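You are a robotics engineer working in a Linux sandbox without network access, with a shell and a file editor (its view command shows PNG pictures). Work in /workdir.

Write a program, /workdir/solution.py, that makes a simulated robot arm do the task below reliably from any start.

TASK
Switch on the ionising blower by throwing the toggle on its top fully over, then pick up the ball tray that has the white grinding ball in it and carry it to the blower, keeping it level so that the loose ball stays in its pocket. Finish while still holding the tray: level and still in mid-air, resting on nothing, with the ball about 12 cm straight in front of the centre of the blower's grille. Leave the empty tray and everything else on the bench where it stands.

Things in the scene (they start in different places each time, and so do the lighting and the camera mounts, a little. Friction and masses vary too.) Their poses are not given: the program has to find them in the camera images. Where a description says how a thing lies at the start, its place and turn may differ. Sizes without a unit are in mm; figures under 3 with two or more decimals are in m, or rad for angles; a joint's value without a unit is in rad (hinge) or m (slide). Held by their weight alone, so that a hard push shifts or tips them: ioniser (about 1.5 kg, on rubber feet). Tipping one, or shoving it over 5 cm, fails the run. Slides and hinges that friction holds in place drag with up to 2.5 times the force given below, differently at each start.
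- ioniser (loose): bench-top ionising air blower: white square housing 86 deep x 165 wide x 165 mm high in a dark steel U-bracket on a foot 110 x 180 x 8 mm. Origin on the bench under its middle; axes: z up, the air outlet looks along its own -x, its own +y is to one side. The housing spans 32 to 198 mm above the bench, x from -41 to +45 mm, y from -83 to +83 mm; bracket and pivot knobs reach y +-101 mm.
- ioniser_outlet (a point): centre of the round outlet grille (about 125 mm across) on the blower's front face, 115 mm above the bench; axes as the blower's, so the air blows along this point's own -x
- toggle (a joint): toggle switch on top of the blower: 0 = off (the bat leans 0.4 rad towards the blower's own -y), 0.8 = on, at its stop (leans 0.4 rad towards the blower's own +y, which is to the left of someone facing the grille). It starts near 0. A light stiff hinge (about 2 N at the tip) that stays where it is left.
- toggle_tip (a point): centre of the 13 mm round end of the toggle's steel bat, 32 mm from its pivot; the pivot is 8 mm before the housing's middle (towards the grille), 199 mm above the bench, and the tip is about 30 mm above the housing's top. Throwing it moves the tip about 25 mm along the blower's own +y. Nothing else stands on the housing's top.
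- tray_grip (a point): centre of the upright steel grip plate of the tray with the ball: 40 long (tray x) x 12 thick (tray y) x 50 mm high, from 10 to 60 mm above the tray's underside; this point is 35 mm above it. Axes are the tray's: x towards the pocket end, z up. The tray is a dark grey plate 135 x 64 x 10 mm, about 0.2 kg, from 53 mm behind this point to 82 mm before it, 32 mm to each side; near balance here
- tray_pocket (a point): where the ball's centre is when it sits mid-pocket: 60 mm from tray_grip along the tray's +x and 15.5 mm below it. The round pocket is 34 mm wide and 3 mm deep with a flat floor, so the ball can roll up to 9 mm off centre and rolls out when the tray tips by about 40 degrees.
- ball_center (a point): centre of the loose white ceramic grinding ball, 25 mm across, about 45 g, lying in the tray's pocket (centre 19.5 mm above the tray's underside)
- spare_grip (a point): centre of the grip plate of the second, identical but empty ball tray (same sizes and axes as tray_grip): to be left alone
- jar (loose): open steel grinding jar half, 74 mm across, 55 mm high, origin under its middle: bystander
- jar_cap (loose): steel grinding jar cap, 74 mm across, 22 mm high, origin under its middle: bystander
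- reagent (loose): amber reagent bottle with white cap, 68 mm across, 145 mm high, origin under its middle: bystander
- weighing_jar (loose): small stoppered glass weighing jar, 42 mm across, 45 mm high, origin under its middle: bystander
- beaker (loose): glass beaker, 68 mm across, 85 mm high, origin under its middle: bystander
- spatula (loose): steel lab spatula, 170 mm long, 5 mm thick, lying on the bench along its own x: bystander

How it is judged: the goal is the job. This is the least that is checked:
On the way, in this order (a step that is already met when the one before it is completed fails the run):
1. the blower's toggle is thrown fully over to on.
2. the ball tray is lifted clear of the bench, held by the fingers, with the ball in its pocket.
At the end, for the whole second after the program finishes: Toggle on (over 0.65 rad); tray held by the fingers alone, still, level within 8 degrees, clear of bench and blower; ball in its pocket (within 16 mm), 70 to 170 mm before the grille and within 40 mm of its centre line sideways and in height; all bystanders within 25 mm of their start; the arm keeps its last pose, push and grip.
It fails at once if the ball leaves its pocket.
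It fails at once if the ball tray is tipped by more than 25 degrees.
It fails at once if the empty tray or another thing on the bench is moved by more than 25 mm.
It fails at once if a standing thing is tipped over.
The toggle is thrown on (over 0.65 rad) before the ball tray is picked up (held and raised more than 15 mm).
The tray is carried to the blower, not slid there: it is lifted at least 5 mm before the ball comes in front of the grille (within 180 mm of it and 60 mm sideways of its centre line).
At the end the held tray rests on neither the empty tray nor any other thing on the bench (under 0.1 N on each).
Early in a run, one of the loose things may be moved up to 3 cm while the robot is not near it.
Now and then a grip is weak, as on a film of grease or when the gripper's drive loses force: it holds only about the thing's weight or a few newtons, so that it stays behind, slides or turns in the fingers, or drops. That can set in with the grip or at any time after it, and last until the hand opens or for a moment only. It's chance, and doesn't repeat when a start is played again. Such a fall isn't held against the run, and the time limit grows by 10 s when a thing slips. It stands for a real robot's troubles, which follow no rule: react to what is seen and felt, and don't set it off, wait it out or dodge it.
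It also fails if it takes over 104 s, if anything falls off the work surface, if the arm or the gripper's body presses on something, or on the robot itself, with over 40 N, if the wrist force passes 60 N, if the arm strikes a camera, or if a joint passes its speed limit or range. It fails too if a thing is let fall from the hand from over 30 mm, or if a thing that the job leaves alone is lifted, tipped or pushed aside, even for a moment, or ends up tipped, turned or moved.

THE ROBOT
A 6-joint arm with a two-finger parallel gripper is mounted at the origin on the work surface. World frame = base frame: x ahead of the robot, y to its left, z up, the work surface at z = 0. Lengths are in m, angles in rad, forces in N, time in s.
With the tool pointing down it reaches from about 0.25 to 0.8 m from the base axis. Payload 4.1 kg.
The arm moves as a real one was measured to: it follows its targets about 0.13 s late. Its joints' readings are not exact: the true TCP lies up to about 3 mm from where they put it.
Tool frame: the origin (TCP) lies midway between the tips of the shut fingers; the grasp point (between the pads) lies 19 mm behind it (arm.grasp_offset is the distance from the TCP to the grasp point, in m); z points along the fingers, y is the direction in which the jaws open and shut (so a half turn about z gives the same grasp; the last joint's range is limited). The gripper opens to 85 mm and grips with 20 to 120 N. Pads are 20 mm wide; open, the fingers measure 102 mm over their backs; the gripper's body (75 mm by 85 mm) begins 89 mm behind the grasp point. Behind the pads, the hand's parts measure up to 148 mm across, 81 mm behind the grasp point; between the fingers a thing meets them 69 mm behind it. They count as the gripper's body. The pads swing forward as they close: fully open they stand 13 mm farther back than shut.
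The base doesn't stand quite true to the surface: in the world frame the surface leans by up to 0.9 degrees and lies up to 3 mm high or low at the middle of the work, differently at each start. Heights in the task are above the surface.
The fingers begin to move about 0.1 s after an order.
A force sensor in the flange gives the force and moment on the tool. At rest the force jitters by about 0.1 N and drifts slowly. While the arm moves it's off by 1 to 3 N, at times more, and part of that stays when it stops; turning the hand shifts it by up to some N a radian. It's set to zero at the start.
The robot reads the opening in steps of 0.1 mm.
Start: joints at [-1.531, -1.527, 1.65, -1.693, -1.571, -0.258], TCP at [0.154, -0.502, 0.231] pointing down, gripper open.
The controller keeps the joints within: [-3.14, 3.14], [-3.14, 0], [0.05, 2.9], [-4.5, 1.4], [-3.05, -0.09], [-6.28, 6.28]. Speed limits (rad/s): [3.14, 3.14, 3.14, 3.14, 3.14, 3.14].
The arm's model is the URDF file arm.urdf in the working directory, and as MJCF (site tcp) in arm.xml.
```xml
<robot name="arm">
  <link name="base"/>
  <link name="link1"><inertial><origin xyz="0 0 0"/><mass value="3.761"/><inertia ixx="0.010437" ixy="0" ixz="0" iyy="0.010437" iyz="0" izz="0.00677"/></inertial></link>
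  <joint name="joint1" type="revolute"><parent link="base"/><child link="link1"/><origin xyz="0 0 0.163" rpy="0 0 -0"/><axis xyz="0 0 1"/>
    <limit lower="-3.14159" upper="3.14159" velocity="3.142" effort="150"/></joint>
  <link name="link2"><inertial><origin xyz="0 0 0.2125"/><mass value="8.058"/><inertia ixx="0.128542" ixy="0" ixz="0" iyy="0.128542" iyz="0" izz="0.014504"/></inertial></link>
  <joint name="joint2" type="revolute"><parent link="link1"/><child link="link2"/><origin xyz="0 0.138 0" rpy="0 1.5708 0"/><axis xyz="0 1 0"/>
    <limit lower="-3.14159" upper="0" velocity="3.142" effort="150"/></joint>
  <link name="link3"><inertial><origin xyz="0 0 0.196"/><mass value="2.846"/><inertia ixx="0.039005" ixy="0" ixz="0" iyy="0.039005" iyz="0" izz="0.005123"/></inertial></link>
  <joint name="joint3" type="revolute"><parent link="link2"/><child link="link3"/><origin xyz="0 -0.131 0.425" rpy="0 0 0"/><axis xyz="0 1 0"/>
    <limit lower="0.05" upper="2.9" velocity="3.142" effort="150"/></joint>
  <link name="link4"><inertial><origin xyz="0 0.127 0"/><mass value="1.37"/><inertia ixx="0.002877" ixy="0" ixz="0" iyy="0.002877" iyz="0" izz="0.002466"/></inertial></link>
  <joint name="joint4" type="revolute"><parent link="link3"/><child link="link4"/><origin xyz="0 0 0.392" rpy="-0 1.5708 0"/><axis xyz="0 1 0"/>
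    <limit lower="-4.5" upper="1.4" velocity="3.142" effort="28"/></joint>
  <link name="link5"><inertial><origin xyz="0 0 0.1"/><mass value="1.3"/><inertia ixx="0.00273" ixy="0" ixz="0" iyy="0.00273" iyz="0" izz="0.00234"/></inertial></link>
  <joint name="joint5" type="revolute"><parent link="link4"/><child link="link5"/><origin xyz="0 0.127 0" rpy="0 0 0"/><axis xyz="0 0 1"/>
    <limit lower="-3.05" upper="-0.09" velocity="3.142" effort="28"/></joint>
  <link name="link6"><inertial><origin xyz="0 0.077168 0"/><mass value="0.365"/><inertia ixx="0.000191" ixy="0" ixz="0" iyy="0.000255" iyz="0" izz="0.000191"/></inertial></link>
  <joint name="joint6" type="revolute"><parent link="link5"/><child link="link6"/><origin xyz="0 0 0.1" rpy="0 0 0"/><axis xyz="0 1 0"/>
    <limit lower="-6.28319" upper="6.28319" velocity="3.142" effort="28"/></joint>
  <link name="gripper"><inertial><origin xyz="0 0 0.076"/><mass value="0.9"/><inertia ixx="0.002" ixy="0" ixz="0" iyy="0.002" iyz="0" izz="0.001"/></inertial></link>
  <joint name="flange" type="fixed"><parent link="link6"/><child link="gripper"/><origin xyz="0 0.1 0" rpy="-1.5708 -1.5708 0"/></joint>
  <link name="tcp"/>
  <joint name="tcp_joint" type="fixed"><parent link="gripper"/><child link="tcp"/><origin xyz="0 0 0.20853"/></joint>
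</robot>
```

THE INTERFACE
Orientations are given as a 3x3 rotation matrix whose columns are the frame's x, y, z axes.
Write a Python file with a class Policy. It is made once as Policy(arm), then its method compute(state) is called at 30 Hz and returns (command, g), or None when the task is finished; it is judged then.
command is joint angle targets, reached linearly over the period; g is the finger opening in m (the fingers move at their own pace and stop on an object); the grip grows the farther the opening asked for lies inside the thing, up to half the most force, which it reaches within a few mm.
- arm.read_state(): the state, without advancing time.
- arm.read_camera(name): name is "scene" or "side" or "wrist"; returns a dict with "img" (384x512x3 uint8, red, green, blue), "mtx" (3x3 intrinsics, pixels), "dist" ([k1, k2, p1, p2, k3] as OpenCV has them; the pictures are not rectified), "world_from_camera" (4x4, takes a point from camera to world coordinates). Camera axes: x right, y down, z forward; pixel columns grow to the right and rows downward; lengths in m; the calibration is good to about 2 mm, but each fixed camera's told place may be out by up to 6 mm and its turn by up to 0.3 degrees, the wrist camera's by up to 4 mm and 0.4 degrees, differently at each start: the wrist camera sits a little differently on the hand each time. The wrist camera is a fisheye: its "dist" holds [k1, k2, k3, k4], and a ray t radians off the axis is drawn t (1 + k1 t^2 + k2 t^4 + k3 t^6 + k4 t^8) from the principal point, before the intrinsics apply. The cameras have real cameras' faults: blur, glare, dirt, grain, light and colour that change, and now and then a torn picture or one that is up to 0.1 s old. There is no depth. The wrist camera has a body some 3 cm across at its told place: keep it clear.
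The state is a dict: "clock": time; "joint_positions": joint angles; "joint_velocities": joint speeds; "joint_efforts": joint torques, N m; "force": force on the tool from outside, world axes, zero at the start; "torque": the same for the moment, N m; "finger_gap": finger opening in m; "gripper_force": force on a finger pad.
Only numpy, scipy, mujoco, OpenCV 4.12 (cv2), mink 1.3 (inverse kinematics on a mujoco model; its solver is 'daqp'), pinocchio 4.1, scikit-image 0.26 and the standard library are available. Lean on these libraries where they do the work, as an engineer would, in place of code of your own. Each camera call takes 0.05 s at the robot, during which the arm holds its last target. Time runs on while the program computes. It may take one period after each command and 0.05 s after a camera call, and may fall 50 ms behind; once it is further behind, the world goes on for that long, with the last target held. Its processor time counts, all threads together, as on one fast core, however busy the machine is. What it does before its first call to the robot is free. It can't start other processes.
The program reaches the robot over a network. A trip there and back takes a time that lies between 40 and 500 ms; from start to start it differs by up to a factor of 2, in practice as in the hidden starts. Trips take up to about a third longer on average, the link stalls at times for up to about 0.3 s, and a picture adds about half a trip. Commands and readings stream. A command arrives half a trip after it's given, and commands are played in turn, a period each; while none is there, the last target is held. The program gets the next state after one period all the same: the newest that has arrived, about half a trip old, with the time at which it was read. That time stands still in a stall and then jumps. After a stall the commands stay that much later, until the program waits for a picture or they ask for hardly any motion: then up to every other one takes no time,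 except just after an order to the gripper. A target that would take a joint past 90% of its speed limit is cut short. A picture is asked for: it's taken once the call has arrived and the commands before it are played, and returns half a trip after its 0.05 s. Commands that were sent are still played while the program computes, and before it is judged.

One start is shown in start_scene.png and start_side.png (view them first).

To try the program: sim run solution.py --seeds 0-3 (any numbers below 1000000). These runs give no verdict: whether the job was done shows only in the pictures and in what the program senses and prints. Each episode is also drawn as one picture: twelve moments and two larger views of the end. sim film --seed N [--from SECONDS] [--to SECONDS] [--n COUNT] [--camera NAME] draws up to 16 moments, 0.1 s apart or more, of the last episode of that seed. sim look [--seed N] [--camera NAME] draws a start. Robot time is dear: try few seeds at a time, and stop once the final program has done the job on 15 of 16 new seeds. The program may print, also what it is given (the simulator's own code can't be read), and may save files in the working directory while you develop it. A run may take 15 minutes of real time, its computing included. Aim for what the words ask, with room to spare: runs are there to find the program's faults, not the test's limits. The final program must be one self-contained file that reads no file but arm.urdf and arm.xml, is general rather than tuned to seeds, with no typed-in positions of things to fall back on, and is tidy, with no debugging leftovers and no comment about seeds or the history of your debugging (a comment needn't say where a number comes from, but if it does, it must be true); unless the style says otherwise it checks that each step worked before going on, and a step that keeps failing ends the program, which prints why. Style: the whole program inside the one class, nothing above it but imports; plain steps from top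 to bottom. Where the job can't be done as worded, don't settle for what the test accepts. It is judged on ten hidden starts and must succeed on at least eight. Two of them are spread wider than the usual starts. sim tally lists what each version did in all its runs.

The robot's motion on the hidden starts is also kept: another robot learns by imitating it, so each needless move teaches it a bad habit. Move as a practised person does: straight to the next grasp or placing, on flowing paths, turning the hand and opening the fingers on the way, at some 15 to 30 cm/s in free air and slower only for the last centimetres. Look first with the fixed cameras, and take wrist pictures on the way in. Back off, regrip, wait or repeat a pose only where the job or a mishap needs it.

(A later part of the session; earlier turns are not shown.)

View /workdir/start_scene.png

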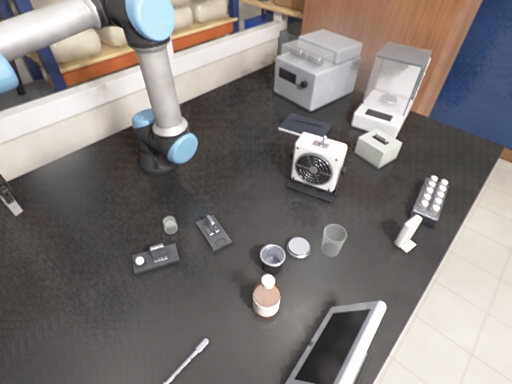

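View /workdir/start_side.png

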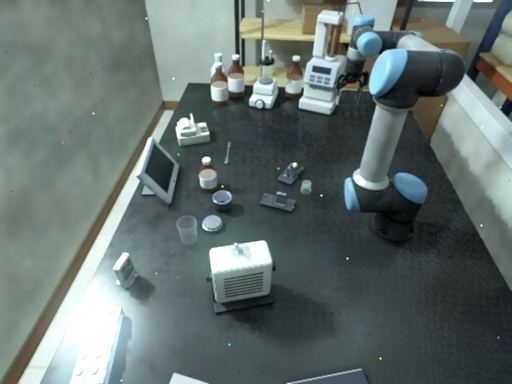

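```bash
cd /workdir; python - <<'E'
s=open('solution.py').read()
b=s.index("    # ------------------------------------------------------------------ pictures")
head='''import itertools

import cv2
import mink
import mujoco
import numpy as np
from scipy.ndimage import convolve1d


class Policy:
    """Throws the ioniser's toggle on, then holds the ball tray level in front of its grille.

    Poses are (x, y, z, yaw, pitch). The hand's pose is that of the TCP: at zero pitch it points straight down,
    and its yaw is the direction of the tool's x axis, the side on which the wrist camera sits.
    Steps that take time are generators that yield one command a period.
    """

    RATE = 30
    BENCH = ((0.48, 0.0), (0.33, 0.6))          # centre and half size of the area searched: the arm's reach
    PIVOT = np.array([-0.008, 0.0, 0.199])      # of the toggle, in the blower's frame
    BAT, TIP_RADIUS, THROW = 0.032, 0.0065, 0.8
    FINGER_BACK = 0.0075                        # from the TCP to the back of a shut finger, near its tip
    PUSH_HEIGHT = 0.223                         # of the TCP, just under the middle of the bat's round end
    BALL_GOAL = np.array([-0.161, 0.0, 0.118])  # in the blower's frame
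    POCKET = np.array([0.06, 0.0, 0.0195])      # ball's centre; the tray's origin is on its underside, below the grip
    GRASP = np.array([0.008, 0.0, 0.025])       # TCP in the tray's frame, a little towards the ball for balance
    OPEN = 0.045

    class Failure(Exception):
        """A step kept failing."""

    def __init__(self, arm):
        cv2.setNumThreads(1)
        self.arm = arm
        self.kinematics = mink.Configuration(mujoco.MjModel.from_xml_path("arm.xml"))
        self.task = mink.FrameTask("tcp", "site", 1.0, 1.0)
        self.camera_error = np.zeros(3)
        self.last_step = np.zeros(5)
        self.steps = self.run()

    def compute(self, state):
        self.state = state
        try:
            return next(self.steps, None)
        except self.Failure as failure:
            print("Stopped:", failure)
            return None

    # ------------------------------------------------------------------ the job

    def run(self):
        self.joints, self.opening = np.array(self.state["joint_positions"]), self.state["finger_gap"]
        self.target = self.hand()
        self.survey()
        yield from self.reach_toggle()
        yield from self.throw_toggle()
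        route = self.leave_toggle()
        for _ in range(4):
            yield from self.reach_tray(route)
            if (yield from self.grip_tray()) and (yield from self.carry_tray()) and (yield from self.present_ball()):
                return
            print("The grip did not hold: taking the tray afresh.")
            yield from self.put_down()
            route = [(np.r_[self.target[:2], max(self.target[2], self.tray[2] + 0.09), self.target[3], 0], 0.15)]
        raise self.Failure("the tray keeps slipping in the fingers")

    def survey(self):
        """Find the blower, the ball tray, the tall bottle and the free bench with the fixed cameras."""
        for _ in range(4):
            views = [self.look("scene"), self.look("side")]
            self.blower, blower_score = self.find_blower(views, *self.BENCH)
            self.tray, tray_score, ball_score = self.find_tray(views, *self.BENCH)
            if blower_score > 0.35 and tray_score > 0.25 and ball_score > 0.2:
                self.bottle, self.overview = self.find_bottle(views), views[0]
                return
        raise self.Failure("the fixed cameras do not show both the blower and a tray with a ball")

    def reach_toggle(self):
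        """Stop short above the toggle, and measure the blower against the shut fingers in one wrist picture."""
        self.opening = 0.0
        yield from self.move([(self.at_blower((-0.02, -0.04, 0.262)), 0.29)], ease=0.6)
        yield from self.wait(0.1)
        for _ in range(4):
            view = self.look("wrist")
            finger_score = self.calibrate_wrist(view)
            pose, score = self.find_blower([view], self.blower[:2], (0.05, 0.05), self.blower)
            if score > 0.3 and finger_score > 0.2:
                self.blower = pose
                return
        raise self.Failure("the wrist camera does not show the blower and the fingertips")

    def throw_toggle(self):
        """Push the toggle to its stop with the back of the shut fingers."""
        lean = self.BAT * np.sin(self.THROW / 2)
        touch, end = np.array([-lean, lean + 0.0015]) - self.TIP_RADIUS - self.FINGER_BACK
        x, z, unloaded = self.PIVOT[0], self.PUSH_HEIGHT, self.state["force"]
        # The finger rises with the bat's end over the first half of the throw, so that it doesn't rub.
        legs = [((x, touch - 0.012, z + 0.022), 0.12), ((x, touch - 0.01, z - 0.006), 0.1),
                ((x, touch, z - 0.005), 0.05), ((x, end - 0.012, z), 0.04), ((x, end, z), 0.035)]
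        for attempt in range(5):
            yield from self.move([(self.at_blower(point), speed) for point, speed in legs], ease=0.27)
            yield from self.wait(0.13)
            angle, score = self.toggle_angle(self.look("wrist"))
            seen = score > 0.4 and angle > self.THROW / 2
            felt = (unloaded - self.state["force"]) @ self.turn(self.blower[3])[:, 1] > 1.5
            if (seen and angle > self.THROW - 0.05) or (felt and attempt >= 2):
                return
            end += min(self.BAT * (self.THROW - angle), 0.003) if seen else 0.001
            legs = [((x, end, z), 0.02)]
        raise self.Failure("the toggle is neither seen nor felt to be fully over")

    def leave_toggle(self):
        """Legs that take the fingers off the bat and out over the grille."""
        return [(self.at_blower((self.PIVOT[0], -0.009, self.PUSH_HEIGHT + 0.002)), 0.04),
                (self.at_blower((-0.07, -0.012, self.PUSH_HEIGHT + 0.025)), 0.18)]

    def reach_tray(self, route):
        """Go by the route to a stop short above the ball tray, opening on the way, and measure it from there."""
        for _ in range(4):
            heading = self.grasp_heading()
            hover = np.r_[self.tray[:3] + self.turn(heading) @ (-0.025, 0, 0.14), heading, 0]
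            if np.linalg.norm((hover - self.target)[:2]) > 0.12:
                start = route[-1][0] if route else self.target
                crest = start + 0.3 * (hover - start)
                crest[2] = max(start[2], 0.2)
                route = route + [(crest, 0.29)]
            start = self.target
            for _ in self.move(route + [(hover, 0.29)], ease=0.45):
                if np.linalg.norm((self.target - start)[:3]) > 0.05:
                    self.opening = self.OPEN
                yield self.joints, self.opening
            yield from self.wait(0.1)
            for _ in range(2):
                view = self.look("wrist")
                pose, score, ball_score = self.find_tray([view], self.tray[:2], (0.05, 0.05))
                if score > 0.35 and ball_score > 0.35:
                    self.tray = pose
                    return
            if score > 0.35 and np.linalg.norm((pose - self.tray)[:2]) > 0.015:
                self.tray = pose
            else:
                self.tray, *_ = self.find_tray([self.look("scene"), self.look("side")], *self.BENCH, avoid=self.tray)
            route = []
        raise self.Failure("no tray is seen standing on the bench with the ball in its pocket")

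    def grip_tray(self):
        """Come down over the grip plate and shut the fingers on it. Tells whether they hold it firmly."""
        grasp = np.r_[self.place(self.tray, self.GRASP), self.grasp_heading(), 0]
        yield from self.move([(grasp + (0, 0, 0.06, 0, 0), 0.2), (grasp, 0.11)], ease=0.4)
        self.note_grip(self.tray)
        self.opening, self.squeeze = 0.0, 0.0
        for _ in range(2 * self.RATE):
            yield self.joints, self.opening
            before, self.squeeze = self.squeeze, self.state["gripper_force"]
            if self.squeeze > 30 and abs(self.squeeze - before) < 1 and self.holding():
                return True
        return False

    def carry_tray(self):
        """Lift the tray and take it to the grille, gently for the ball's sake. Tells whether the grip lasted."""
        lifted, *rest = self.plan_carry()
        legs = [(self.holding_at(lifted), 0.15)] + [(self.holding_at(pose), 0.18) for pose in rest]
        start = self.target
        for command in self.move(legs, ease=0.8):
            yield command
            # The pads' force is steady unless the plate moves between them. While the tray is still over its
            # own place any slip sends it back; a small one later on is made good at the grille.
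            at_home = np.linalg.norm((self.target - start)[:2]) < 0.02
            if not self.holding() or abs(self.state["gripper_force"] - self.squeeze) > (3.0 if at_home else 6.0):
                return False
        return True

    def present_ball(self):
        """Check that the tray is level and still, with the ball before the grille. Tells whether the grip is sound."""
        for _ in range(4):
            yield from self.wait(0.13)
            views = [self.look("side")]
            squeeze = self.state["gripper_force"]
            views.append(self.look("wrist"))
            pose, score = self.find_held_tray(views[-1])
            yield self.joints, self.opening
            if not self.holding() or abs(self.state["gripper_force"] - squeeze) > 0.3:
                return False
            if score < 0.25:
                continue
            self.note_grip(pose)
            if self.grip[2] > self.GRASP[2] + 0.02:
                return False
            miss = self.place(pose, self.POCKET) - self.place(self.blower, self.BALL_GOAL)
            if abs(pose[4]) > np.radians(3.5) or np.linalg.norm(miss) > 0.008:
                yield from self.move([(self.holding_at(self.shown_pose(pose[3])), 0.06)])
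            elif any(self.ball_score(view, pose) > 0.3 for view in views) or self.ball_score(self.look("scene"), pose) > 0.3:
                print(f"Done: ball {1000 * np.linalg.norm(miss):.0f} mm from its goal, "
                      f"tray {np.degrees(abs(pose[4])):.1f} degrees off level.")
                return True
            else:
                raise self.Failure("the tray is at the grille, but no camera shows the ball in it")
        return False

    def put_down(self):
        """Stand a badly held tray on the nearest free piece of bench and let go of it."""
        if self.holding():
            self.tray = self.free_place()
            above = self.holding_at(self.tray)
            above[2] = min(self.target[2], self.tray[2] + self.GRASP[2] + 0.045)
            legs = [(above, 0.2)]
            if np.linalg.norm((above - self.target)[:2]) > 0.02:
                legs.insert(0, (np.r_[above[:2], self.target[2], above[3:]], 0.2))
            yield from self.move(legs, ease=0.4)
            yield from self.wait(0.1)
            pose, score = self.find_held_tray(self.look("wrist"))
            yield self.joints, self.opening
            if self.holding() and score > 0.25:
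                self.note_grip(pose)
                yield from self.move([(self.holding_at(self.tray + (0, 0, 0.003, 0, 0)), 0.06)], ease=0.3)
            for self.opening in np.linspace(0.007, 0.014, 12):
                yield self.joints, self.opening
        else:
            self.tray = np.r_[self.held_pose(self.hand())[:2], self.tray[2], self.held_pose(self.hand())[3], 0]
            yield from self.move([(self.target, 0.1)])
        self.opening = self.OPEN
        yield from self.wait(0.3)

    # ------------------------------------------------------------------ the tray in the hand

    def holding(self):
        return 0.005 < self.state["finger_gap"] < 0.016

    def grasp_heading(self):
        """Of the two ways to grip the tray's plate, the one that needs less turning."""
        return self.target[3] + self.wrap(2 * (self.tray[3] - self.target[3])) / 2

    def note_grip(self, pose):
        """Keep the hand's pose relative to a tray at this pose."""
        turned = self.wrap(self.target[3] - pose[3])
        self.grip = np.r_[(self.target - pose)[:3] @ self.turn(*pose[3:]), turned, self.target[4] - np.cos(turned) * pose[4]]

    def holding_at(self, pose):
        """The hand's pose that holds the tray level at this pose."""
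        heading = self.target[3] + self.wrap(pose[3] + self.grip[3] - self.target[3])
        return np.r_[self.place(pose, self.grip[:3]), heading, self.grip[4]]

    def held_pose(self, hand):
        """The tray's pose with the hand at this pose, if it hasn't slipped."""
        angles = hand[3] - self.grip[3], np.cos(self.grip[3]) * (hand[4] - self.grip[4])
        return np.r_[hand[:3] - self.turn(*angles) @ self.grip[:3], angles]

    def shown_pose(self, yaw):
        """The tray's pose, at this yaw, that has the ball before the grille."""
        return np.r_[self.place(self.blower, self.BALL_GOAL) - self.turn(yaw) @ self.POCKET, yaw, 0]

    def clearance(self, poses):
        """The gap that the tray and the hand leave to the blower, the bottle and the arm's base, for each pose."""
        spots = np.array([-0.03, 0.015, 0.06, 0.01 + 0.035j, 0.01 - 0.035j])
        spots = (poses[:, 0] + 1j * poses[:, 1])[:, None] + np.exp(1j * poses[:, 3:4]) * spots
        local = (spots - complex(*self.blower[:2])) * np.exp(-1j * self.blower[3])
        blower = np.hypot(np.maximum(np.abs(local.real) - 0.055, 0), np.maximum(np.abs(local.imag) - 0.101, 0))
        bottle = np.abs(spots - complex(*self.bottle)) - 0.06
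        return np.min([blower, bottle, np.abs(spots) - 0.18], axis=(0, 2)) - 0.04

    def plan_carry(self):
        """The tray's poses on the shortest clear way to the grille, high enough for all but the bottle."""
        lifted = np.r_[self.tray[:2], max(self.shown_pose(0)[2], self.tray[2] + 0.1), self.tray[3], 0]
        askew = self.wrap(self.tray[3] - self.blower[3])
        plans = []
        # The ball's end points at the blower to within a radian, so that nothing shields the ball from the air.
        for slant, bulge, share in itertools.product((np.clip(askew, -1, 1), -1, 0, 1),
                                                     (0, -0.05, 0.05, -0.1, 0.1, -0.16, 0.16), (0.5, 0.0, 1.0)):
            goal = self.shown_pose(self.tray[3] + self.wrap(slant - askew))
            step = goal - lifted
            aside = np.array([-step[1], step[0], 0, 0, 0]) / (np.hypot(*step[:2]) + 1e-6)
            middle = lifted + step * (0.5, 0.5, 0.5, share, 0) + bulge * aside
            way = np.vstack([np.linspace(lifted, middle, 15), np.linspace(middle, goal, 15)])
            length = np.linalg.norm(np.diff(way, axis=0) * (1, 1, 1, 0.14, 0), axis=1).sum()
            plans.append((length + 30 * np.maximum(0.01 - self.clearance(way), 0).mean(), [lifted, middle, goal]))
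        return min(plans, key=lambda plan: plan[0])[1]

    def free_place(self):
        """The nearest pose at which the held tray can stand: on bench that showed no edges, or where it came from."""
        here = self.held_pose(self.target)
        spots = self.make_grid(here[:2], (0.2, 0.2), 0.02).reshape(-1, 3)
        poses = np.c_[spots, np.full(len(spots), here[3]), np.zeros(len(spots))]
        footprint = self.make_grid((0.015, 0), (0.095, 0.06), 0.006).reshape(-1, 3) @ self.turn(here[3]).T
        plain = (np.linalg.norm(self.overview["slope"], axis=2) < 5).astype(np.float32)
        free = self.sample(plain, self.project(self.overview, spots[:, None] + footprint)).mean(axis=1) > 0.995
        free &= (self.clearance(poses) > 0.02) & (np.hypot(spots[:, 0], spots[:, 1]) < 0.75)
        pose = min([self.tray, *poses[free]], key=lambda p: np.linalg.norm((p - here)[:2])).copy()
        to_tray, to_blower = (np.linalg.norm((pose - known)[:2]) for known in (self.tray, self.blower))
        pose[2] = (self.tray[2] * to_blower + self.blower[2] * to_tray) / (to_tray + to_blower)
        return pose

    # ------------------------------------------------------------------ moving

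    @staticmethod
    def wrap(angle):
        return (angle + np.pi) % (2 * np.pi) - np.pi

    @staticmethod
    def turn(yaw, pitch=0.0):
        c, s, cp, sp = np.cos(yaw), np.sin(yaw), np.cos(pitch), np.sin(pitch)
        return np.array([[c * cp, -s, c * sp], [s * cp, c, s * sp], [-sp, 0, cp]])

    def place(self, pose, points):
        """World coordinates of points given in the frame of a thing at this pose."""
        return np.asarray(points) @ self.turn(*pose[3:]).T + pose[:3]

    def at_blower(self, point):
        """The hand's pose at a point in the blower's frame, with the camera on the grille's side."""
        return np.r_[self.place(self.blower, point), self.target[3] + self.wrap(self.blower[3] + np.pi - self.target[3]), 0]

    def hand(self):
        """The hand's pose by the joints' readings."""
        self.kinematics.update(np.array(self.state["joint_positions"]))
        frame = self.kinematics.get_transform_frame_to_world("tcp", "site").as_matrix()
        return np.r_[frame[:3, 3], np.arctan2(frame[1, 0], frame[0, 0]), -np.arcsin(frame[2, 0])]

    def command(self, target):
        frame = np.eye(4)
        frame[:3, :3], frame[:3, 3] = self.turn(*target[3:]) * (1, -1, -1), target[:3]
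        self.task.set_target(mink.SE3.from_matrix(frame))
        self.kinematics.update(self.joints)
        for _ in range(2):
            self.kinematics.integrate_inplace(mink.solve_ik(self.kinematics, [self.task], 1.0, "daqp", 1e-6), 1.0)
        self.last_step, self.target, self.joints = target - self.target, target, self.kinematics.q.copy()
        return self.joints, self.opening

    def move(self, legs, ease=0.5):
        """Run through (pose, speed) legs without stopping; the start, corners and end are eased over some seconds."""
        path = [self.target]
        for goal, speed in legs:
            seconds = np.linalg.norm((goal - path[-1]) * (1, 1, 1, 0.14, 0.2)) / speed
            path += list(np.linspace(path[-1], goal, max(1, round(seconds * self.RATE)) + 1)[1:])
        half = round(ease * self.RATE / 2)
        window = np.hanning(2 * half + 3)[1:-1]
        path = np.pad(path, ((half, half + 1), (0, 0)), "edge")
        path = convolve1d(path, window / window.sum(), axis=0, mode="nearest")
        # Speed left over from a move that was broken off fades out.
        ticks = np.arange(len(path))
        path += np.outer(ticks * np.maximum(1 - ticks / min(len(path) - 2, 20), 0) ** 3, self.last_step)
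        for target in path[1:]:
            yield self.command(target)

    def wait(self, seconds):
        for _ in range(round(seconds * self.RATE)):
            yield self.joints, self.opening

'''
s=head+s[b:]
s=s.replace('''-= self.turn(self.target[3]) @ self.camera_error''','''-= self.turn(*self.target[3:]) @ self.camera_error''')
a=s.index("    def tray_parts("); b=s.index("    def finger_parts(")
s=s[:a]+'''    def tray_parts(self, eye):
        parts = [(self.box((-0.02, 0.02), (-0.006, 0.006), (0.06,)), 0, False),
                 (self.box((-0.02, 0.02), (-0.006, 0.006), (0.013, 0.06)), 0, True),
                 (self.box((-0.02, 0.02), (-0.017, 0.017), (0.012,)), 0, False),
                 (self.box((-0.053, 0.082), (-0.032, 0.032), (0.01,)), 0, False)]
        # The flange under the grip plate can't be made out from far away.
        return parts if np.linalg.norm(eye) < 0.6 else parts[:2] + parts[3:]

    def held_parts(self, eye):
        """The tray, less the part that the hand hides."""
        hidden = self.box(np.sign(eye[0]) * np.array([-0.1, -0.005]), (-0.045, 0.045), (0.012,))
        return [(hidden, None, True)] + self.tray_parts(eye)

'''+s[b:]
s=s.replace('''            found.append(np.c_[points, tangents, np.full(len(points), contrast)][seen])
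''','''            if contrast is not None:
                found.append(np.c_[points, tangents, np.full(len(points), contrast)][seen])
''')
s=s.replace("-1 if darker, 0 if either.","-1 if darker, 0 if either,\n    # and None for a part that only hides.")
a=s.index("    def find_tray(")
s=s[:a]+'''    def ball_score(self, view, pose):
        """How clearly a view shows the ball somewhere in the pocket of a tray at this pose."""
        return self.ball_evidence(view, self.place(pose, self.make_grid((0, 0), (0.012, 0.0121), 0.002) + self.POCKET)).max()

    def find_tray(self, views, centre, half, avoid=None):
        """The ball tray's pose within an area, away from a pose to avoid, and the scores of its outline and ball."""
        cell = 0.003
        grid = self.make_grid(centre, np.add(half, 0.1), cell)
        plate, top = ([self.plan_slopes(view, grid + (0, 0, z)) for view in views] for z in (0.009, 0.06))
        ball = np.mean([self.ball_evidence(view, grid + (0, 0, self.POCKET[2])) for view in views], axis=0)
        ball = cv2.dilate(ball, np.ones((5, 5), np.uint8))
        if avoid is not None:
            ball[np.linalg.norm(grid - avoid[:3], axis=2) < 0.085] = -2
        yaws = np.radians(np.arange(0, 360, 7.5))
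        votes = [self.rectangle_votes(plate, cell, yaw, (-0.053, 0.082), 0.032)
                 + 0.3 * self.rectangle_votes(top, cell, yaw, (-0.02, 0.02), 0.006)
                 + 0.6 * self.shifted(ball, cell, self.turn(yaw)[:2] @ self.POCKET) for yaw in yaws]
        found = []
        for pose in self.peaks(votes, grid, cell, yaws, 6):
            pose = self.fit(self.tray_parts, pose, views, reaches=(4, 3, 2, 2))
            found.append((pose, np.mean([self.match(self.tray_parts, pose, view) for view in views]),
                          np.mean([self.ball_score(view, pose) for view in views])))
        return max(found, key=lambda f: f[1] + f[2])

    def find_held_tray(self, view):
        """The held tray's pose and its score, allowing for its having slid down or turned between the pads."""
        expected = self.held_pose(self.target)
        pads = self.place(self.target, (0, 0, 0.015))
        lever = (expected[:3] - pads) @ self.turn(*expected[3:])
        outline, tries = self.outline(self.held_parts, expected, view), []
        for slide, tilt in itertools.product(np.arange(0, 0.036, 0.005), np.radians(np.arange(-24, 25, 3))):
            angles = expected[3], expected[4] + tilt
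            pose = np.r_[pads + self.turn(*angles) @ lever - (0, 0, slide), angles]
            tries.append((self.match(self.held_parts, pose, view, outline, slack=2.0), pose))
        starts = [expected] + [pose for _, pose in sorted(tries, key=lambda t: -t[0])[:4]]
        poses = [self.fit(self.held_parts, pose, [view], (0.005, 0.002, 0.005, 0.02, 0.08), (4, 3, 2, 2)) for pose in starts]
        scores = [self.match(self.held_parts, pose, view) for pose in poses]
        return poses[np.argmax(scores)], max(scores)

    def find_bottle(self, views):
        """Where the reagent bottle stands: all views show amber at its shoulder and white at its cap."""
        grid, agreed = self.make_grid(*self.BENCH, 0.005), 1.0
        for view in views:
            colour = cv2.GaussianBlur(view["img"].astype(np.float32), (0, 0), 1.5)
            colour *= colour.mean() / colour.mean(axis=(0, 1))
            amber = np.maximum(colour[..., 0] - colour[..., 1:].mean(axis=2), 0) / (colour.sum(axis=2) + 30)
            shoulder = sum(self.sample(amber, self.project(view, grid + (0, 0, z))) for z in (0.075, 0.09, 0.105))
            agreed = agreed * shoulder * self.sample(view["grey"], self.project(view, grid + (0, 0, 0.138))) ** 2
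        return grid[np.unravel_index(np.argmax(cv2.GaussianBlur(agreed, (0, 0), 1.5)), agreed.shape)][:2]

    def calibrate_wrist(self, view):
        """Learn the wrist camera's offset from where it shows the shut fingertips, correct this view, and score the fit."""
        seen = self.fit(self.finger_parts, self.target, [view], (0.004, 0.004, 1e-4, 1e-4, 1e-4), (7, 6, 4, 3, 2, 2))
        score, error = self.match(self.finger_parts, seen, view), (seen - self.target)[:3]
        self.camera_error = self.camera_error + error @ self.turn(self.target[3])
        view["world_from_camera"][:3, 3] -= error
        view["eye"] = view["world_from_camera"][:3, 3]
        return score

    def toggle_angle(self, view):
        """The toggle's angle, from where its round end lies against the housing, and how clearly that shows."""
        blower = self.fit(self.blower_parts, self.blower, [view], (0.005, 0.005, 0.002, 0.02, 1e-4))
        end = [(self.spheres((0, 0, 0), self.TIP_RADIUS, 200), -1, False)]
        outline = self.outline(lambda eye: end, np.r_[self.place(blower, self.PIVOT + (0, 0, self.BAT)), 0, 0], view)
        tries = []
        for angle, x in itertools.product(np.arange(-0.1, 0.95, 0.015), (-0.002, -0.001, 0, 0.001, 0.002)):
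            lean = angle - self.THROW / 2
            tip = self.place(blower, self.PIVOT + (x, self.BAT * np.sin(lean), self.BAT * np.cos(lean)))
            tries.append((angle, self.match(None, np.r_[tip, 0, 0], view, outline, slack=0.0)))
        return max(tries, key=lambda t: t[1])
'''
s=s.replace('''    def match(self, parts, pose, view):
        """How well a thing's outline at this pose agrees with a picture: near 0 by chance, 1 at best."""
        _, _, across, along = self.profiles(self.outline(parts, pose, view), pose, view, np.array([-0.7, 0.0, 0.7]))
''','''    def match(self, parts, pose, view, outline=None, slack=0.7):
        """How well a thing's outline at this pose agrees with a picture, give or take some pixels: 1 at best."""
        outline = outline or self.outline(parts, pose, view)
        _, _, across, along = self.profiles(outline, pose, view, slack * np.array([-1.0, 0.0, 1.0]))
''')
open('solution.py','w').write(s)
E
sim run dev/cap.py --seeds 24-55 | tail -1
cd dev; cat > t7.py <<'E'
from t4 import *
import time
D=load(); ims=[]; im2=[]
for i,d in enumerate(D):
    t=time.time(); vs=[V.prepare(d[c+'0']) for c in('scene','side')]
    b,s=V.find_blower(vs,*V.BENCH); p,s1,s2=V.find_tray(vs,*V.BENCH); bo=V.find_bottle(vs); t=time.time()-t
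    q,s3,s4=V.find_tray(vs,*V.BENCH,avoid=p)
    fl=b+(0,0,0,np.pi,0); fl=V.fit(V.blower_parts,fl,vs); s5=np.mean([V.match(V.blower_parts,fl,v) for v in vs])
    print(i,b[:4].round(3),'%.2f/%.2f'%(s,s5),p[:4].round(3),'%.2f %.2f | %.2f %.2f'%(s1,s2,s3,s4),[round(float(V.ball_score(v,p)),2) for v in vs],bo,'%.2f'%t)
    v=vs[0]; o=lambda parts,p:V.project(v,V.place(p,V.outline(parts,p,v)[0]))
    im=v['img'].copy()
    for u in np.vstack([o(V.blower_parts,b),o(V.tray_parts,p)]): im[int(round(u[1])),int(round(u[0]))]=(255,0,0)
    for z in (0,.145): cv2.circle(im,tuple(V.project(v,np.r_[bo,z]).round().astype(int).tolist()),3,(0,255,0),-1)
    ims.append(im[100:360,130:380])
save('a.png',ims,8)
E
OMP_NUM_THREADS=1 python t7.py
```

View /workdir/pics/a.png

```text
32 run
0 [0.456 0.234 0.01  1.42 ] 0.58/0.43 [ 0.455 -0.309 -0.002  2.49 ] 0.66 0.63 | 0.33 0.24 [0.61, 0.65] [ 0.77 -0.25] 0.46
1 [0.516 0.407 0.004 1.458] 0.63/0.51 [ 0.578 -0.315 -0.003  2.062] 0.59 0.68 | 0.46 0.38 [0.69, 0.67] [ 0.76  -0.175] 0.45
2 [ 0.414  0.346 -0.004  1.775] 0.77/0.63 [ 0.537 -0.347 -0.001  3.726] 0.70 0.70 | 0.75 0.13 [0.7, 0.7] [ 0.8   -0.235] 0.44
3 [0.438 0.45  0.    2.022] 0.79/0.71 [ 0.62  -0.326 -0.     2.064] 0.62 0.64 | 0.62 0.22 [0.57, 0.71] [ 0.765 -0.205] 0.46
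4 [0.452 0.401 0.006 1.451] 0.72/0.59 [ 0.537 -0.253  0.     3.18 ] 0.57 0.64 | 0.59 0.25 [0.6, 0.68] [ 0.76  -0.205] 0.45
5 [0.456 0.424 0.004 1.64 ] 0.75/0.61 [ 0.488 -0.18   0.002  0.964] 0.61 0.69 | 0.33 0.66 [0.66, 0.71] [ 0.76  -0.205] 0.48
6 [ 0.387  0.34  -0.002  1.916] 0.63/0.52 [ 0.445 -0.089  0.002  0.105] 0.56 0.65 | 0.59 0.19 [0.68, 0.63] [ 0.74 -0.28] 0.46
7 [0.585 0.357 0.005 1.587] 0.61/0.51 [ 0.546 -0.107 -0.003  2.281] 0.65 0.54 | 0.72 0.23 [0.58, 0.51] [ 0.81  -0.225] 0.46
8 [0.547 0.268 0.008 1.55 ] 0.76/0.66 [ 0.547 -0.241 -0.     0.141] 0.73 0.62 | 0.77 0.11 [0.61, 0.63] [ 0.755 -0.205] 0.45
9 [ 0.56   0.367 -0.005  1.417] 0.66/0.51 [ 0.512 -0.137 -0.005  2.784] 0.57 0.63 | 0.15 0.61 [0.66, 0.6] [ 0.755 -0.23 ] 0.45
10 [0.613 0.357 0.002 1.513] 0.71/0.59 [ 0.605 -0.169 -0.004  3.062] 0.60 0.53 | 0.59 0.14 [0.38, 0.68] [ 0.75  -0.225] 0.45
11 [ 0.435  0.308 -0.006  1.532] 0.77/0.65 [ 0.582 -0.285  0.001  2.179] 0.66 0.53 | 0.32 0.47 [0.62, 0.43] [ 0.765 -0.185] 0.47
12 [ 0.48   0.399 -0.     1.906] 0.66/0.50 [ 0.518 -0.068 -0.003  5.157] 0.54 0.65 | 0.49 0.42 [0.62, 0.67] [ 0.8   -0.165] 0.50
13 [0.434 0.277 0.003 1.954] 0.83/0.68 [0.598 0.017 0.003 0.413] 0.66 0.66 | 0.73 0.16 [0.67, 0.64] [ 0.81  -0.225] 0.49
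14 [0.464 0.384 0.003 1.581] 0.73/0.60 [ 0.495 -0.273 -0.     0.343] 0.70 0.67 | 0.56 0.46 [0.64, 0.7] [ 0.795 -0.165] 0.50
15 [0.613 0.349 0.001 1.442] 0.67/0.53 [ 0.565 -0.059 -0.003  5.355] 0.65 0.58 | 0.69 0.15 [0.62, 0.55] [ 0.755 -0.22 ] 0.49
16 [0.563 0.307 0.005 1.641] 0.76/0.62 [ 0.518 -0.239 -0.001  2.938] 0.63 0.32 | 0.65 0.25 [0.64, 0.0] [ 0.745 -0.22 ] 0.51
17 [0.626 0.29  0.008 1.641] 0.74/0.58 [ 0.467 -0.031  0.001  0.552] 0.63 0.36 | 0.71 0.19 [0.08, 0.63] [ 0.73  -0.215] 0.51
18 [ 0.441  0.267 -0.001  1.461] 0.76/0.67 [ 0.471 -0.079 -0.004  5.008] 0.52 0.64 | 0.73 0.22 [0.65, 0.62] [ 0.745 -0.225] 0.52
19 [0.491 0.375 0.005 1.427] 0.59/0.46 [ 0.544 -0.143 -0.     1.631] 0.50 0.60 | 0.37 0.35 [0.66, 0.55] [ 0.775 -0.185] 0.52
20 [ 0.45   0.363 -0.003  1.738] 0.76/0.61 [ 0.428 -0.21   0.002  5.608] 0.56 0.69 | 0.50 0.43 [0.7, 0.69] [ 0.79 -0.2 ] 0.51
21 [ 0.6    0.33  -0.001  1.826] 0.80/0.69 [ 0.533  0.028 -0.     3.845] 0.78 0.68 | 0.54 0.48 [0.67, 0.68] [ 0.79  -0.235] 0.52
22 [0.424 0.259 0.004 1.478] 0.80/0.66 [ 0.447 -0.315  0.     4.901] 0.62 0.56 | 0.77 0.16 [0.62, 0.49] [ 0.765 -0.29 ] 0.54
23 [0.557 0.317 0.002 1.47 ] 0.71/0.59 [ 0.504 -0.135 -0.     0.302] 0.69 0.67 | 0.70 0.18 [0.63, 0.71] [ 0.745 -0.235] 0.51
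24 [ 0.508  0.349 -0.002  1.868] 0.82/0.71 [ 0.431 -0.004 -0.     0.971] 0.71 0.59 | 0.65 0.24 [0.63, 0.55] [ 0.785 -0.215] 0.51
25 [ 0.455  0.278 -0.004  1.643] 0.82/0.67 [ 0.517 -0.431 -0.003  4.368] 0.65 0.63 | 0.73 0.14 [0.6, 0.65] [ 0.81 -0.22] 0.49
26 [0.511 0.436 0.005 1.609] 0.82/0.65 [ 0.444 -0.367 -0.002  3.047] 0.62 0.61 | 0.56 0.32 [0.53, 0.68] [ 0.72  -0.205] 0.49
27 [0.433 0.421 0.004 1.728] 0.76/0.62 [ 0.525 -0.386  0.002  3.139] 0.70 0.67 | 0.76 0.18 [0.65, 0.7] [ 0.785 -0.18 ] 0.50
28 [ 0.461  0.323 -0.003  1.789] 0.68/0.51 [0.616 0.032 0.001 2.213] 0.61 0.47 | 0.68 0.17 [0.64, 0.3] [ 0.81  -0.255] 0.48
29 [0.57  0.384 0.005 1.421] 0.72/0.57 [ 0.444 -0.247  0.001  3.986] 0.71 0.64 | 0.75 0.16 [0.62, 0.65] [ 0.785 -0.225] 0.52
30 [0.437 0.351 0.007 1.709] 0.84/0.68 [ 0.503 -0.358  0.001  4.321] 0.57 0.57 | 0.49 0.39 [0.54, 0.59] [ 0.77  -0.185] 0.49
31 [ 0.392  0.45  -0.01   1.579] 0.76/0.60 [ 0.369 -0.337 -0.002  6.007] 0.71 0.65 | 0.71 0.14 [0.65, 0.65] [ 0.745 -0.2  ] 0.51
32 [0.417 0.252 0.003 1.603] 0.71/0.56 [ 0.427 -0.062 -0.005  5.463] 0.59 0.65 | 0.71 0.13 [0.64, 0.66] [ 0.795 -0.18 ] 0.56
33 [ 0.47   0.317 -0.001  1.585] 0.65/0.53 [ 0.459 -0.232 -0.003  0.58 ] 0.51 0.50 | 0.27 0.28 [0.43, 0.56] [ 0.78  -0.265] 0.53
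34 [ 0.494  0.294 -0.001  1.823] 0.83/0.68 [ 0.476  0.053 -0.005  0.227] 0.70 0.63 | 0.69 0.18 [0.64, 0.61] [ 0.79  -0.185] 0.54
35 [ 0.407  0.353 -0.002  2.012] 0.80/0.67 [ 0.529 -0.185 -0.007 -0.022] 0.74 0.62 | 0.48 0.30 [0.57, 0.67] [ 0.765 -0.27 ] 0.57
36 [ 0.429  0.266 -0.008  1.803] 0.85/0.68 [ 0.43  -0.194 -0.001  4.642] 0.70 0.60 | 0.75 0.18 [0.58, 0.62] [ 0.745 -0.225] 0.56
37 [0.391 0.236 0.006 1.671] 0.78/0.66 [ 0.527 -0.34   0.002  3.253] 0.71 0.68 | 0.78 0.15 [0.68, 0.68] [ 0.755 -0.27 ] 0.47
38 [ 0.474  0.269 -0.003  1.865] 0.68/0.55 [ 0.591 -0.298 -0.     2.993] 0.57 0.65 | 0.73 0.15 [0.65, 0.65] [ 0.77  -0.235] 0.46
39 [0.566 0.286 0.006 1.611] 0.64/0.51 [ 0.599  0.039 -0.005  4.928] 0.52 0.56 | 0.48 0.49 [0.64, 0.47] [ 0.785 -0.175] 0.46
40 [0.611 0.258 0.007 1.952] 0.85/0.69 [ 0.48  -0.101  0.004  2.519] 0.64 0.66 | 0.63 0.18 [0.64, 0.67] [ 0.775 -0.245] 0.47
41 [0.53  0.34  0.008 1.449] 0.64/0.51 [ 0.536 -0.099  0.005  3.338] 0.72 0.63 | 0.57 0.16 [0.59, 0.68] [ 0.79  -0.215] 0.46
42 [0.506 0.352 0.009 1.943] 0.77/0.62 [ 0.467 -0.404 -0.001  4.85 ] 0.58 0.57 | 0.48 0.39 [0.64, 0.5] [ 0.75  -0.255] 0.46
43 [0.559 0.257 0.005 1.848] 0.82/0.67 [ 0.393 -0.276  0.     1.834] 0.59 0.66 | 0.51 0.37 [0.68, 0.64] [ 0.795 -0.205] 0.46
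44 [ 0.559  0.279 -0.001  2.038] 0.76/0.62 [ 0.595 -0.353  0.002  1.29 ] 0.69 0.63 | 0.72 0.11 [0.63, 0.64] [ 0.78  -0.215] 0.47
45 [0.486 0.447 0.007 1.932] 0.76/0.69 [ 0.542 -0.082  0.001  0.011] 0.63 0.57 | 0.57 0.18 [0.52, 0.63] [ 0.76 -0.25] 0.47
46 [ 0.47   0.23  -0.003  1.803] 0.79/0.67 [ 0.528 -0.377  0.004  1.187] 0.66 0.59 | 0.69 0.12 [0.61, 0.57] [ 0.755 -0.225] 0.47
47 [ 0.472  0.333 -0.005  1.47 ] 0.75/0.63 [ 0.544 -0.355 -0.007  1.381] 0.71 0.63 | 0.80 0.14 [0.63, 0.63] [ 0.795 -0.195] 0.46
48 [ 0.411  0.301 -0.006  1.857] 0.74/0.60 [ 0.506 -0.105 -0.004  5.69 ] 0.65 0.66 | 0.51 0.36 [0.62, 0.7] [ 0.785 -0.215] 0.45
49 [0.408 0.457 0.009 1.802] 0.82/0.75 [ 0.528 -0.438 -0.006  3.489] 0.71 0.68 | 0.78 0.15 [0.69, 0.67] [ 0.77 -0.24] 0.45
50 [0.518 0.351 0.001 2.032] 0.75/0.60 [ 0.507 -0.23  -0.003  4.873] 0.66 0.61 | 0.69 0.16 [0.63, 0.58] [ 0.75 -0.23] 0.46
51 [ 0.435  0.416 -0.004  1.543] 0.61/0.46 [ 0.467 -0.198 -0.004  5.581] 0.60 0.66 | 0.69 0.22 [0.65, 0.66] [ 0.765 -0.225] 0.46
52 [0.526 0.304 0.002 1.406] 0.69/0.57 [ 0.511 -0.305  0.001  5.801] 0.65 0.55 | 0.69 0.16 [0.52, 0.58] [ 0.79  -0.205] 0.49
53 [ 0.604  0.37  -0.003  1.546] 0.64/0.53 [ 0.437 -0.137  0.002  1.747] 0.49 0.41 | 0.69 0.20 [0.16, 0.65] [ 0.78 -0.2 ] 0.49
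54 [ 0.591  0.234 -0.     1.778] 0.75/0.64 [ 0.456 -0.127 -0.001  1.79 ] 0.47 0.60 | 0.68 0.17 [0.62, 0.58] [ 0.755 -0.22 ] 0.45
55 [0.514 0.337 0.009 2.019] 0.70/0.56 [ 0.525 -0.022  0.003  1.407] 0.59 0.43 | 0.49 0.41 [0.68, 0.18] [ 0.76  -0.175] 0.44
```

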